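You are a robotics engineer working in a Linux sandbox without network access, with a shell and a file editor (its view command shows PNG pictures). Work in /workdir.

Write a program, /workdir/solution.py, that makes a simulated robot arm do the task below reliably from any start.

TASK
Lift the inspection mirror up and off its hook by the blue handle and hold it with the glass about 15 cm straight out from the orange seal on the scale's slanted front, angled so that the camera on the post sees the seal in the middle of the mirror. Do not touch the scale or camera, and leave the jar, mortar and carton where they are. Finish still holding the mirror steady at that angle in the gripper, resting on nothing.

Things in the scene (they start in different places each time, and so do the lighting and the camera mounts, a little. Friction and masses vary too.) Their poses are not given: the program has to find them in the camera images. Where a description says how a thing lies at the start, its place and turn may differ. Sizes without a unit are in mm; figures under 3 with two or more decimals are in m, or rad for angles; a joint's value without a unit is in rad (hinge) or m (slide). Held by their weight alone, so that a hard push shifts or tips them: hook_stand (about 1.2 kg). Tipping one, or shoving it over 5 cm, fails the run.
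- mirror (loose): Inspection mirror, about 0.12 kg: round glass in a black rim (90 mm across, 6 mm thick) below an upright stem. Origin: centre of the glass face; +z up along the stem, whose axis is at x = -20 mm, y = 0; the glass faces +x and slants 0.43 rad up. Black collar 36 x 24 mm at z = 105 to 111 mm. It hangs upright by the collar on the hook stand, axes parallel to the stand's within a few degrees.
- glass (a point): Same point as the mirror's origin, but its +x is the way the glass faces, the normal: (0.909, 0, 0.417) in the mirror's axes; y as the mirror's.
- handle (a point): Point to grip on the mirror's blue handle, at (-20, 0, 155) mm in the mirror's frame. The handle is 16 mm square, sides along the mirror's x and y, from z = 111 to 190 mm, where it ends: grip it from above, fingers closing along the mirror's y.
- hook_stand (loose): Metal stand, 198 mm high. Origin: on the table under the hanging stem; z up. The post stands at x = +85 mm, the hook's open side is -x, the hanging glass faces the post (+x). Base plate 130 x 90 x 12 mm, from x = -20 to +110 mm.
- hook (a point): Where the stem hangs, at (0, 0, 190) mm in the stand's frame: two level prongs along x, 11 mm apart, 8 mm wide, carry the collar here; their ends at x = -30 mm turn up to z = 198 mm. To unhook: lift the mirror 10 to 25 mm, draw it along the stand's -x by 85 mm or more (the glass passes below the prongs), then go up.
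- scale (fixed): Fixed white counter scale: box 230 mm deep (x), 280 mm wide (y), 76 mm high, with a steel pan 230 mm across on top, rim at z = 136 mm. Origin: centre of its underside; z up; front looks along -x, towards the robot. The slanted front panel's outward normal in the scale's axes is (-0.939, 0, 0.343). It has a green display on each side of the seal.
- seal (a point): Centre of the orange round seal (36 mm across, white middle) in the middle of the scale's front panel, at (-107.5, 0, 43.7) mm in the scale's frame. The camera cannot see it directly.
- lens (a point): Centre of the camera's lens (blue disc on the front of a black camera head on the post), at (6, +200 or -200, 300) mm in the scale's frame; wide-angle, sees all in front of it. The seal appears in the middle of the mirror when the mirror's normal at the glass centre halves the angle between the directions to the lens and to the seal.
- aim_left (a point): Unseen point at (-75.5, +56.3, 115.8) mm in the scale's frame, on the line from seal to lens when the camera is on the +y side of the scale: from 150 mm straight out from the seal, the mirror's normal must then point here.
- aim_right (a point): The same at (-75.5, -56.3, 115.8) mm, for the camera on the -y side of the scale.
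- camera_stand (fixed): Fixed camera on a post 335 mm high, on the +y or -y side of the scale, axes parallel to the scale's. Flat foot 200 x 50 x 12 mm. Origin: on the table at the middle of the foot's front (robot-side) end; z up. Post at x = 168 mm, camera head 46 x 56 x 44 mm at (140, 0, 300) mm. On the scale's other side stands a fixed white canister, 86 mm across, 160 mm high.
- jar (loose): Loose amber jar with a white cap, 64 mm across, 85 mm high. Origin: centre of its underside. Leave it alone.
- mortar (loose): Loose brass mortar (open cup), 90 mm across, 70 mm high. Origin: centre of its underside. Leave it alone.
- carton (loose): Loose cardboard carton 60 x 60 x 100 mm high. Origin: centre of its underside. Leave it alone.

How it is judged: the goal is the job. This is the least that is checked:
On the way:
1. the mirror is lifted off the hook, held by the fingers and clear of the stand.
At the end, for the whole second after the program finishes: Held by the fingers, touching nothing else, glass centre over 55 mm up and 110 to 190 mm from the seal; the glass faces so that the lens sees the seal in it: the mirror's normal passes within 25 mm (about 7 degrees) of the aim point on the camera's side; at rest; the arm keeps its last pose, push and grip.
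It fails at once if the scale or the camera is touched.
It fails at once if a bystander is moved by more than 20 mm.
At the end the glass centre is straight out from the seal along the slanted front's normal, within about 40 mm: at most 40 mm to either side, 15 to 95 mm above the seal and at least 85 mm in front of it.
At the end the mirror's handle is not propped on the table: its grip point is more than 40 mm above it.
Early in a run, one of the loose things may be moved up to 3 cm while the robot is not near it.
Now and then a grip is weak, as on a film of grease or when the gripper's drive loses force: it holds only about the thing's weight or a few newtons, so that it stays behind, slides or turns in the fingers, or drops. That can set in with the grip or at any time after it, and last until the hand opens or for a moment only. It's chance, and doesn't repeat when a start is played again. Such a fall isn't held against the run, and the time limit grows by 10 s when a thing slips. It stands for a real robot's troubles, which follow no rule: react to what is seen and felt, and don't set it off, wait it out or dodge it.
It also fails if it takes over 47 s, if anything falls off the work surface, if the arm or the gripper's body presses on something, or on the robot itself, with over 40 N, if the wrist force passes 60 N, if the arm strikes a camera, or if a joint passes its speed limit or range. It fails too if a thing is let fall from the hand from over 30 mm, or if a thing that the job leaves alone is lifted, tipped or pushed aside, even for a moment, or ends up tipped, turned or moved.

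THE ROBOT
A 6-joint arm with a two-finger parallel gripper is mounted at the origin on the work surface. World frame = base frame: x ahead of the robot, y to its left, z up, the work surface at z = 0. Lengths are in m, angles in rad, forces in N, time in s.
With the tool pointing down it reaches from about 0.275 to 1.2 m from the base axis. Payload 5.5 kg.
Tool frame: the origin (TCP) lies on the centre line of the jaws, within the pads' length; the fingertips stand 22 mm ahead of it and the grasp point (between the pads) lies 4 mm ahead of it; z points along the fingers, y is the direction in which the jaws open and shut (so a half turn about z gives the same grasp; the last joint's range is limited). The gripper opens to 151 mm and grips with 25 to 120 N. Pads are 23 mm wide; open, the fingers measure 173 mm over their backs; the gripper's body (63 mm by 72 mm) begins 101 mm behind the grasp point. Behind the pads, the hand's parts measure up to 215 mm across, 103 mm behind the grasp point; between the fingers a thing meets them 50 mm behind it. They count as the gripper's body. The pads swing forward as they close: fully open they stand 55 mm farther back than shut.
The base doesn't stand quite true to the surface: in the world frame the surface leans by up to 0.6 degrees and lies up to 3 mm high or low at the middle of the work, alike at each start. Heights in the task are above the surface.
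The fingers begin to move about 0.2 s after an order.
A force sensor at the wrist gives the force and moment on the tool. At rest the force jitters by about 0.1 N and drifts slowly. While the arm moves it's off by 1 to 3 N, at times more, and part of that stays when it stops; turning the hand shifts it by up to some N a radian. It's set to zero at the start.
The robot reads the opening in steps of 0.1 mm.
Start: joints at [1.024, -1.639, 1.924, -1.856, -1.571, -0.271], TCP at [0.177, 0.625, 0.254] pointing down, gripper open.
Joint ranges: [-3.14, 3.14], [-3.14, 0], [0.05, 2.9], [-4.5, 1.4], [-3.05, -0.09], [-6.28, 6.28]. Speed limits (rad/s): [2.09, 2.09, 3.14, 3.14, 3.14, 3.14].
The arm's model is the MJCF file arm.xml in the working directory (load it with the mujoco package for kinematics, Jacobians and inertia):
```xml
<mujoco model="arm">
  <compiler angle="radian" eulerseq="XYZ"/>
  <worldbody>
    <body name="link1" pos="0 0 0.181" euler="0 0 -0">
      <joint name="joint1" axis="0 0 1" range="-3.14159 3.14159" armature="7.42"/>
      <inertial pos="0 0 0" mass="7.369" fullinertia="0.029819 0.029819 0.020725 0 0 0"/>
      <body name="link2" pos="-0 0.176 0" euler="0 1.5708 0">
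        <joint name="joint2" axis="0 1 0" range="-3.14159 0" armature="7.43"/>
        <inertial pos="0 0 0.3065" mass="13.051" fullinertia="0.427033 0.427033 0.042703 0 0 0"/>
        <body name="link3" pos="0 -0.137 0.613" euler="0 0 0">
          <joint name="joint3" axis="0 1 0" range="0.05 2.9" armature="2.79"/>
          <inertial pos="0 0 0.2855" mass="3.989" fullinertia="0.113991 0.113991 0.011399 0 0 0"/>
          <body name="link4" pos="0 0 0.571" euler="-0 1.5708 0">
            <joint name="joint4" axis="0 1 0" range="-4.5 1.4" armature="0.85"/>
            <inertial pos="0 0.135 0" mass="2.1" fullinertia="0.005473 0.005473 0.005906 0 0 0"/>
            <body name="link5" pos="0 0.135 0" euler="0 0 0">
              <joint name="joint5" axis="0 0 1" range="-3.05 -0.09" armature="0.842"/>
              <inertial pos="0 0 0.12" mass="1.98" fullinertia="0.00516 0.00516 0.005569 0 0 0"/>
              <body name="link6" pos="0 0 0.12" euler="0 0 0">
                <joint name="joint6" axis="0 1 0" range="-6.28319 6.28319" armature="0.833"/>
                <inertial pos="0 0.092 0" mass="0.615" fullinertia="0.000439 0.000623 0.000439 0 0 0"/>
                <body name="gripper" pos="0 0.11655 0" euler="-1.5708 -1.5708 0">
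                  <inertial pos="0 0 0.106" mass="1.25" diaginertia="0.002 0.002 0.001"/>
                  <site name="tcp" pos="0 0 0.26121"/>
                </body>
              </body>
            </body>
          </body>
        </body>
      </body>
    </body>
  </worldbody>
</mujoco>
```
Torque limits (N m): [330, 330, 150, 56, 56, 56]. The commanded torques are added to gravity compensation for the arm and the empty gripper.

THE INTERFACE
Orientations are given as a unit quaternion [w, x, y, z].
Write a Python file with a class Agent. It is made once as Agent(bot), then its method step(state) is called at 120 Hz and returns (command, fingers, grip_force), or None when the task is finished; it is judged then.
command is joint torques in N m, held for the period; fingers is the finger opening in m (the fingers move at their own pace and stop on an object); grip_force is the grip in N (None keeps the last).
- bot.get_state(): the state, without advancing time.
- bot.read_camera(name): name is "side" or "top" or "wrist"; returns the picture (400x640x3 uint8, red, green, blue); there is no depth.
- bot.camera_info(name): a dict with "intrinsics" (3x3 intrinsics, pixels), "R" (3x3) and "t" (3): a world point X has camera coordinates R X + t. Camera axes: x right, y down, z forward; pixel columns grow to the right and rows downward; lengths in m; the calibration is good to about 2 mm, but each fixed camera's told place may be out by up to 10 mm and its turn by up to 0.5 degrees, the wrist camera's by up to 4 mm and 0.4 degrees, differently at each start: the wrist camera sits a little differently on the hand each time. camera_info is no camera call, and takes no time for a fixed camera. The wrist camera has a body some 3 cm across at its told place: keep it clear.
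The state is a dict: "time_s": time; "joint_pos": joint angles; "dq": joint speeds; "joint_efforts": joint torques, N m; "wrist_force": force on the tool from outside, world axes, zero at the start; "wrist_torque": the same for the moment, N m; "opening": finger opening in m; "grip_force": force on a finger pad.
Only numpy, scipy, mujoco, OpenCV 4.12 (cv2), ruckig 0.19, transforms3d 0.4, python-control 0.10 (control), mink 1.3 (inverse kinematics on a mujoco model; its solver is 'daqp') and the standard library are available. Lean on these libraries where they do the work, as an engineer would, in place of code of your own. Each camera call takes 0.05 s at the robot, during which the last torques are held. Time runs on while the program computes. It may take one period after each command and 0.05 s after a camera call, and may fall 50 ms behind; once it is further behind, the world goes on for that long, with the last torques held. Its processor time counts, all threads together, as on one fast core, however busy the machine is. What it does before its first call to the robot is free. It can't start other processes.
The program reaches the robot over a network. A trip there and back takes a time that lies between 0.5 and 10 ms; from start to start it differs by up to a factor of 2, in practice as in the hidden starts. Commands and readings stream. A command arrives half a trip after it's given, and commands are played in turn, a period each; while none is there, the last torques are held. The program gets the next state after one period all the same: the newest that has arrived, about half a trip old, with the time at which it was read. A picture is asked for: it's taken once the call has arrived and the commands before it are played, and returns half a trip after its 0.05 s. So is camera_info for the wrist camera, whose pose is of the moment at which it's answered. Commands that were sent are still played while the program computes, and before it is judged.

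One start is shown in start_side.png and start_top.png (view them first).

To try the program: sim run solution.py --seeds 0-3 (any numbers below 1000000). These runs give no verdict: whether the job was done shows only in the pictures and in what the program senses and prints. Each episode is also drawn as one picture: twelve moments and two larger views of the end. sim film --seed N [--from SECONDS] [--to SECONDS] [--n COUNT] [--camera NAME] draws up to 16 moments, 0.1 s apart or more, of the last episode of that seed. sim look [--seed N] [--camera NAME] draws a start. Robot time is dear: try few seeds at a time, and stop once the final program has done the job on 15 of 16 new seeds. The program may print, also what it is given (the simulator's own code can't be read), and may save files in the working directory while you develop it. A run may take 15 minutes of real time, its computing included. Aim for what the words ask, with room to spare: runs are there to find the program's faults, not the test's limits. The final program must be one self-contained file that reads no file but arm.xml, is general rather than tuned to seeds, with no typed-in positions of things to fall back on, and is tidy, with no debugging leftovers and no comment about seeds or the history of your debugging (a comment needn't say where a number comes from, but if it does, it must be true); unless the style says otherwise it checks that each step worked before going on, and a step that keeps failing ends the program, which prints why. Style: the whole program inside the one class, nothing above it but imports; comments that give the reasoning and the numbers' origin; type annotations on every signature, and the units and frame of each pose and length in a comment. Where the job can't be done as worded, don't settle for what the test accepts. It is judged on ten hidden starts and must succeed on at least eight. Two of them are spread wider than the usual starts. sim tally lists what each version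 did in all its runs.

View /workdir/start_side.png

View /workdir/start_top.png

```bash
cd /workdir; ls -la; cat arm.xml; sim --help; sim run --help; sim look --help; sim film --help; nproc; python -V
```

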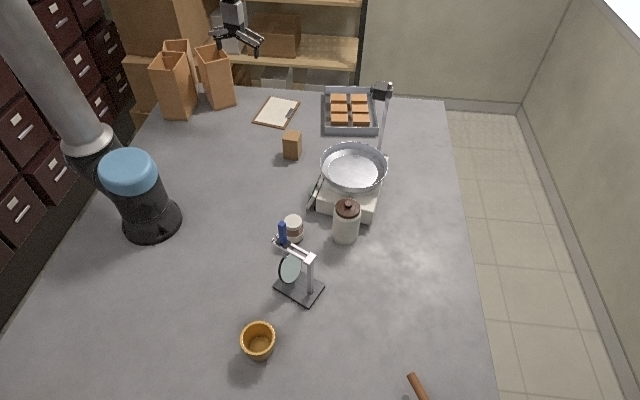

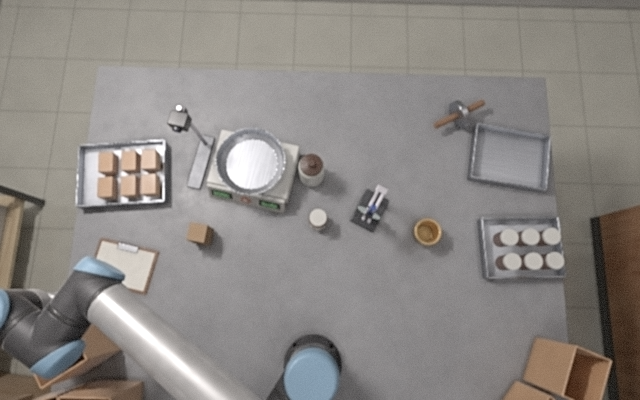

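```text
total 704
drwxr-xr-x  3 agent agent   4096 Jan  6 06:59 .
drwxr-xr-x 23 root  root    4096 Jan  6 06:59 ..
-rw-r--r--  1 agent agent   1917 Jan  1  1970 arm.xml
drwxr-xr-x  2 agent agent   4096 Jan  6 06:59 pics
-rw-r--r--  1 agent agent 347173 Jan  1  1970 start_side.png
-rw-r--r--  1 agent agent 353526 Jan  1  1970 start_top.png
<mujoco model="arm">
  <compiler angle="radian" eulerseq="XYZ"/>
  <worldbody>
    <body name="link1" pos="0 0 0.181" euler="0 0 -0">
      <joint name="joint1" axis="0 0 1" range="-3.14159 3.14159" armature="7.42"/>
      <inertial pos="0 0 0" mass="7.369" fullinertia="0.029819 0.029819 0.020725 0 0 0"/>
      <body name="link2" pos="-0 0.176 0" euler="0 1.5708 0">
        <joint name="joint2" axis="0 1 0" range="-3.14159 0" armature="7.43"/>
        <inertial pos="0 0 0.3065" mass="13.051" fullinertia="0.427033 0.427033 0.042703 0 0 0"/>
        <body name="link3" pos="0 -0.137 0.613" euler="0 0 0">
          <joint name="joint3" axis="0 1 0" range="0.05 2.9" armature="2.79"/>
          <inertial pos="0 0 0.2855" mass="3.989" fullinertia="0.113991 0.113991 0.011399 0 0 0"/>
          <body name="link4" pos="0 0 0.571" euler="-0 1.5708 0">
            <joint name="joint4" axis="0 1 0" range="-4.5 1.4" armature="0.85"/>
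            <inertial pos="0 0.135 0" mass="2.1" fullinertia="0.005473 0.005473 0.005906 0 0 0"/>
            <body name="link5" pos="0 0.135 0" euler="0 0 0">
              <joint name="joint5" axis="0 0 1" range="-3.05 -0.09" armature="0.842"/>
              <inertial pos="0 0 0.12" mass="1.98" fullinertia="0.00516 0.00516 0.005569 0 0 0"/>
              <body name="link6" pos="0 0 0.12" euler="0 0 0">
                <joint name="joint6" axis="0 1 0" range="-6.28319 6.28319" armature="0.833"/>
                <inertial pos="0 0.092 0" mass="0.615" fullinertia="0.000439 0.000623 0.000439 0 0 0"/>
                <body name="gripper" pos="0 0.11655 0" euler="-1.5708 -1.5708 0">
                  <inertial pos="0 0 0.106" mass="1.25" diaginertia="0.002 0.002 0.001"/>
                  <site name="tcp" pos="0 0 0.26121"/>
                </body>
              </body>
            </body>
          </body>
        </body>
      </body>
    </body>
  </worldbody>
</mujoco>usage: sim [-h] {run,look,film,tally} ...

positional arguments:
  {run,look,film,tally}

options:
  -h, --help            show this help message and exit
usage: sim run [-h] [--seeds SEEDS] [--film] program

positional arguments:
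  program

options:
  -h, --help     show this help message and exit
  --seeds SEEDS
  --film
usage: sim look [-h] [--seed SEED] [--camera CAMERA]

options:
  -h, --help       show this help message and exit
  --seed SEED
  --camera CAMERA
usage: sim film [-h] [--seed SEED] [--from START] [--to STOP] [--n N]
                [--camera CAMERA]

options:
  -h, --help       show this help message and exit
  --seed SEED
  --from START
  --to STOP
  --n N
  --camera CAMERA
4
Python 3.13.15
```

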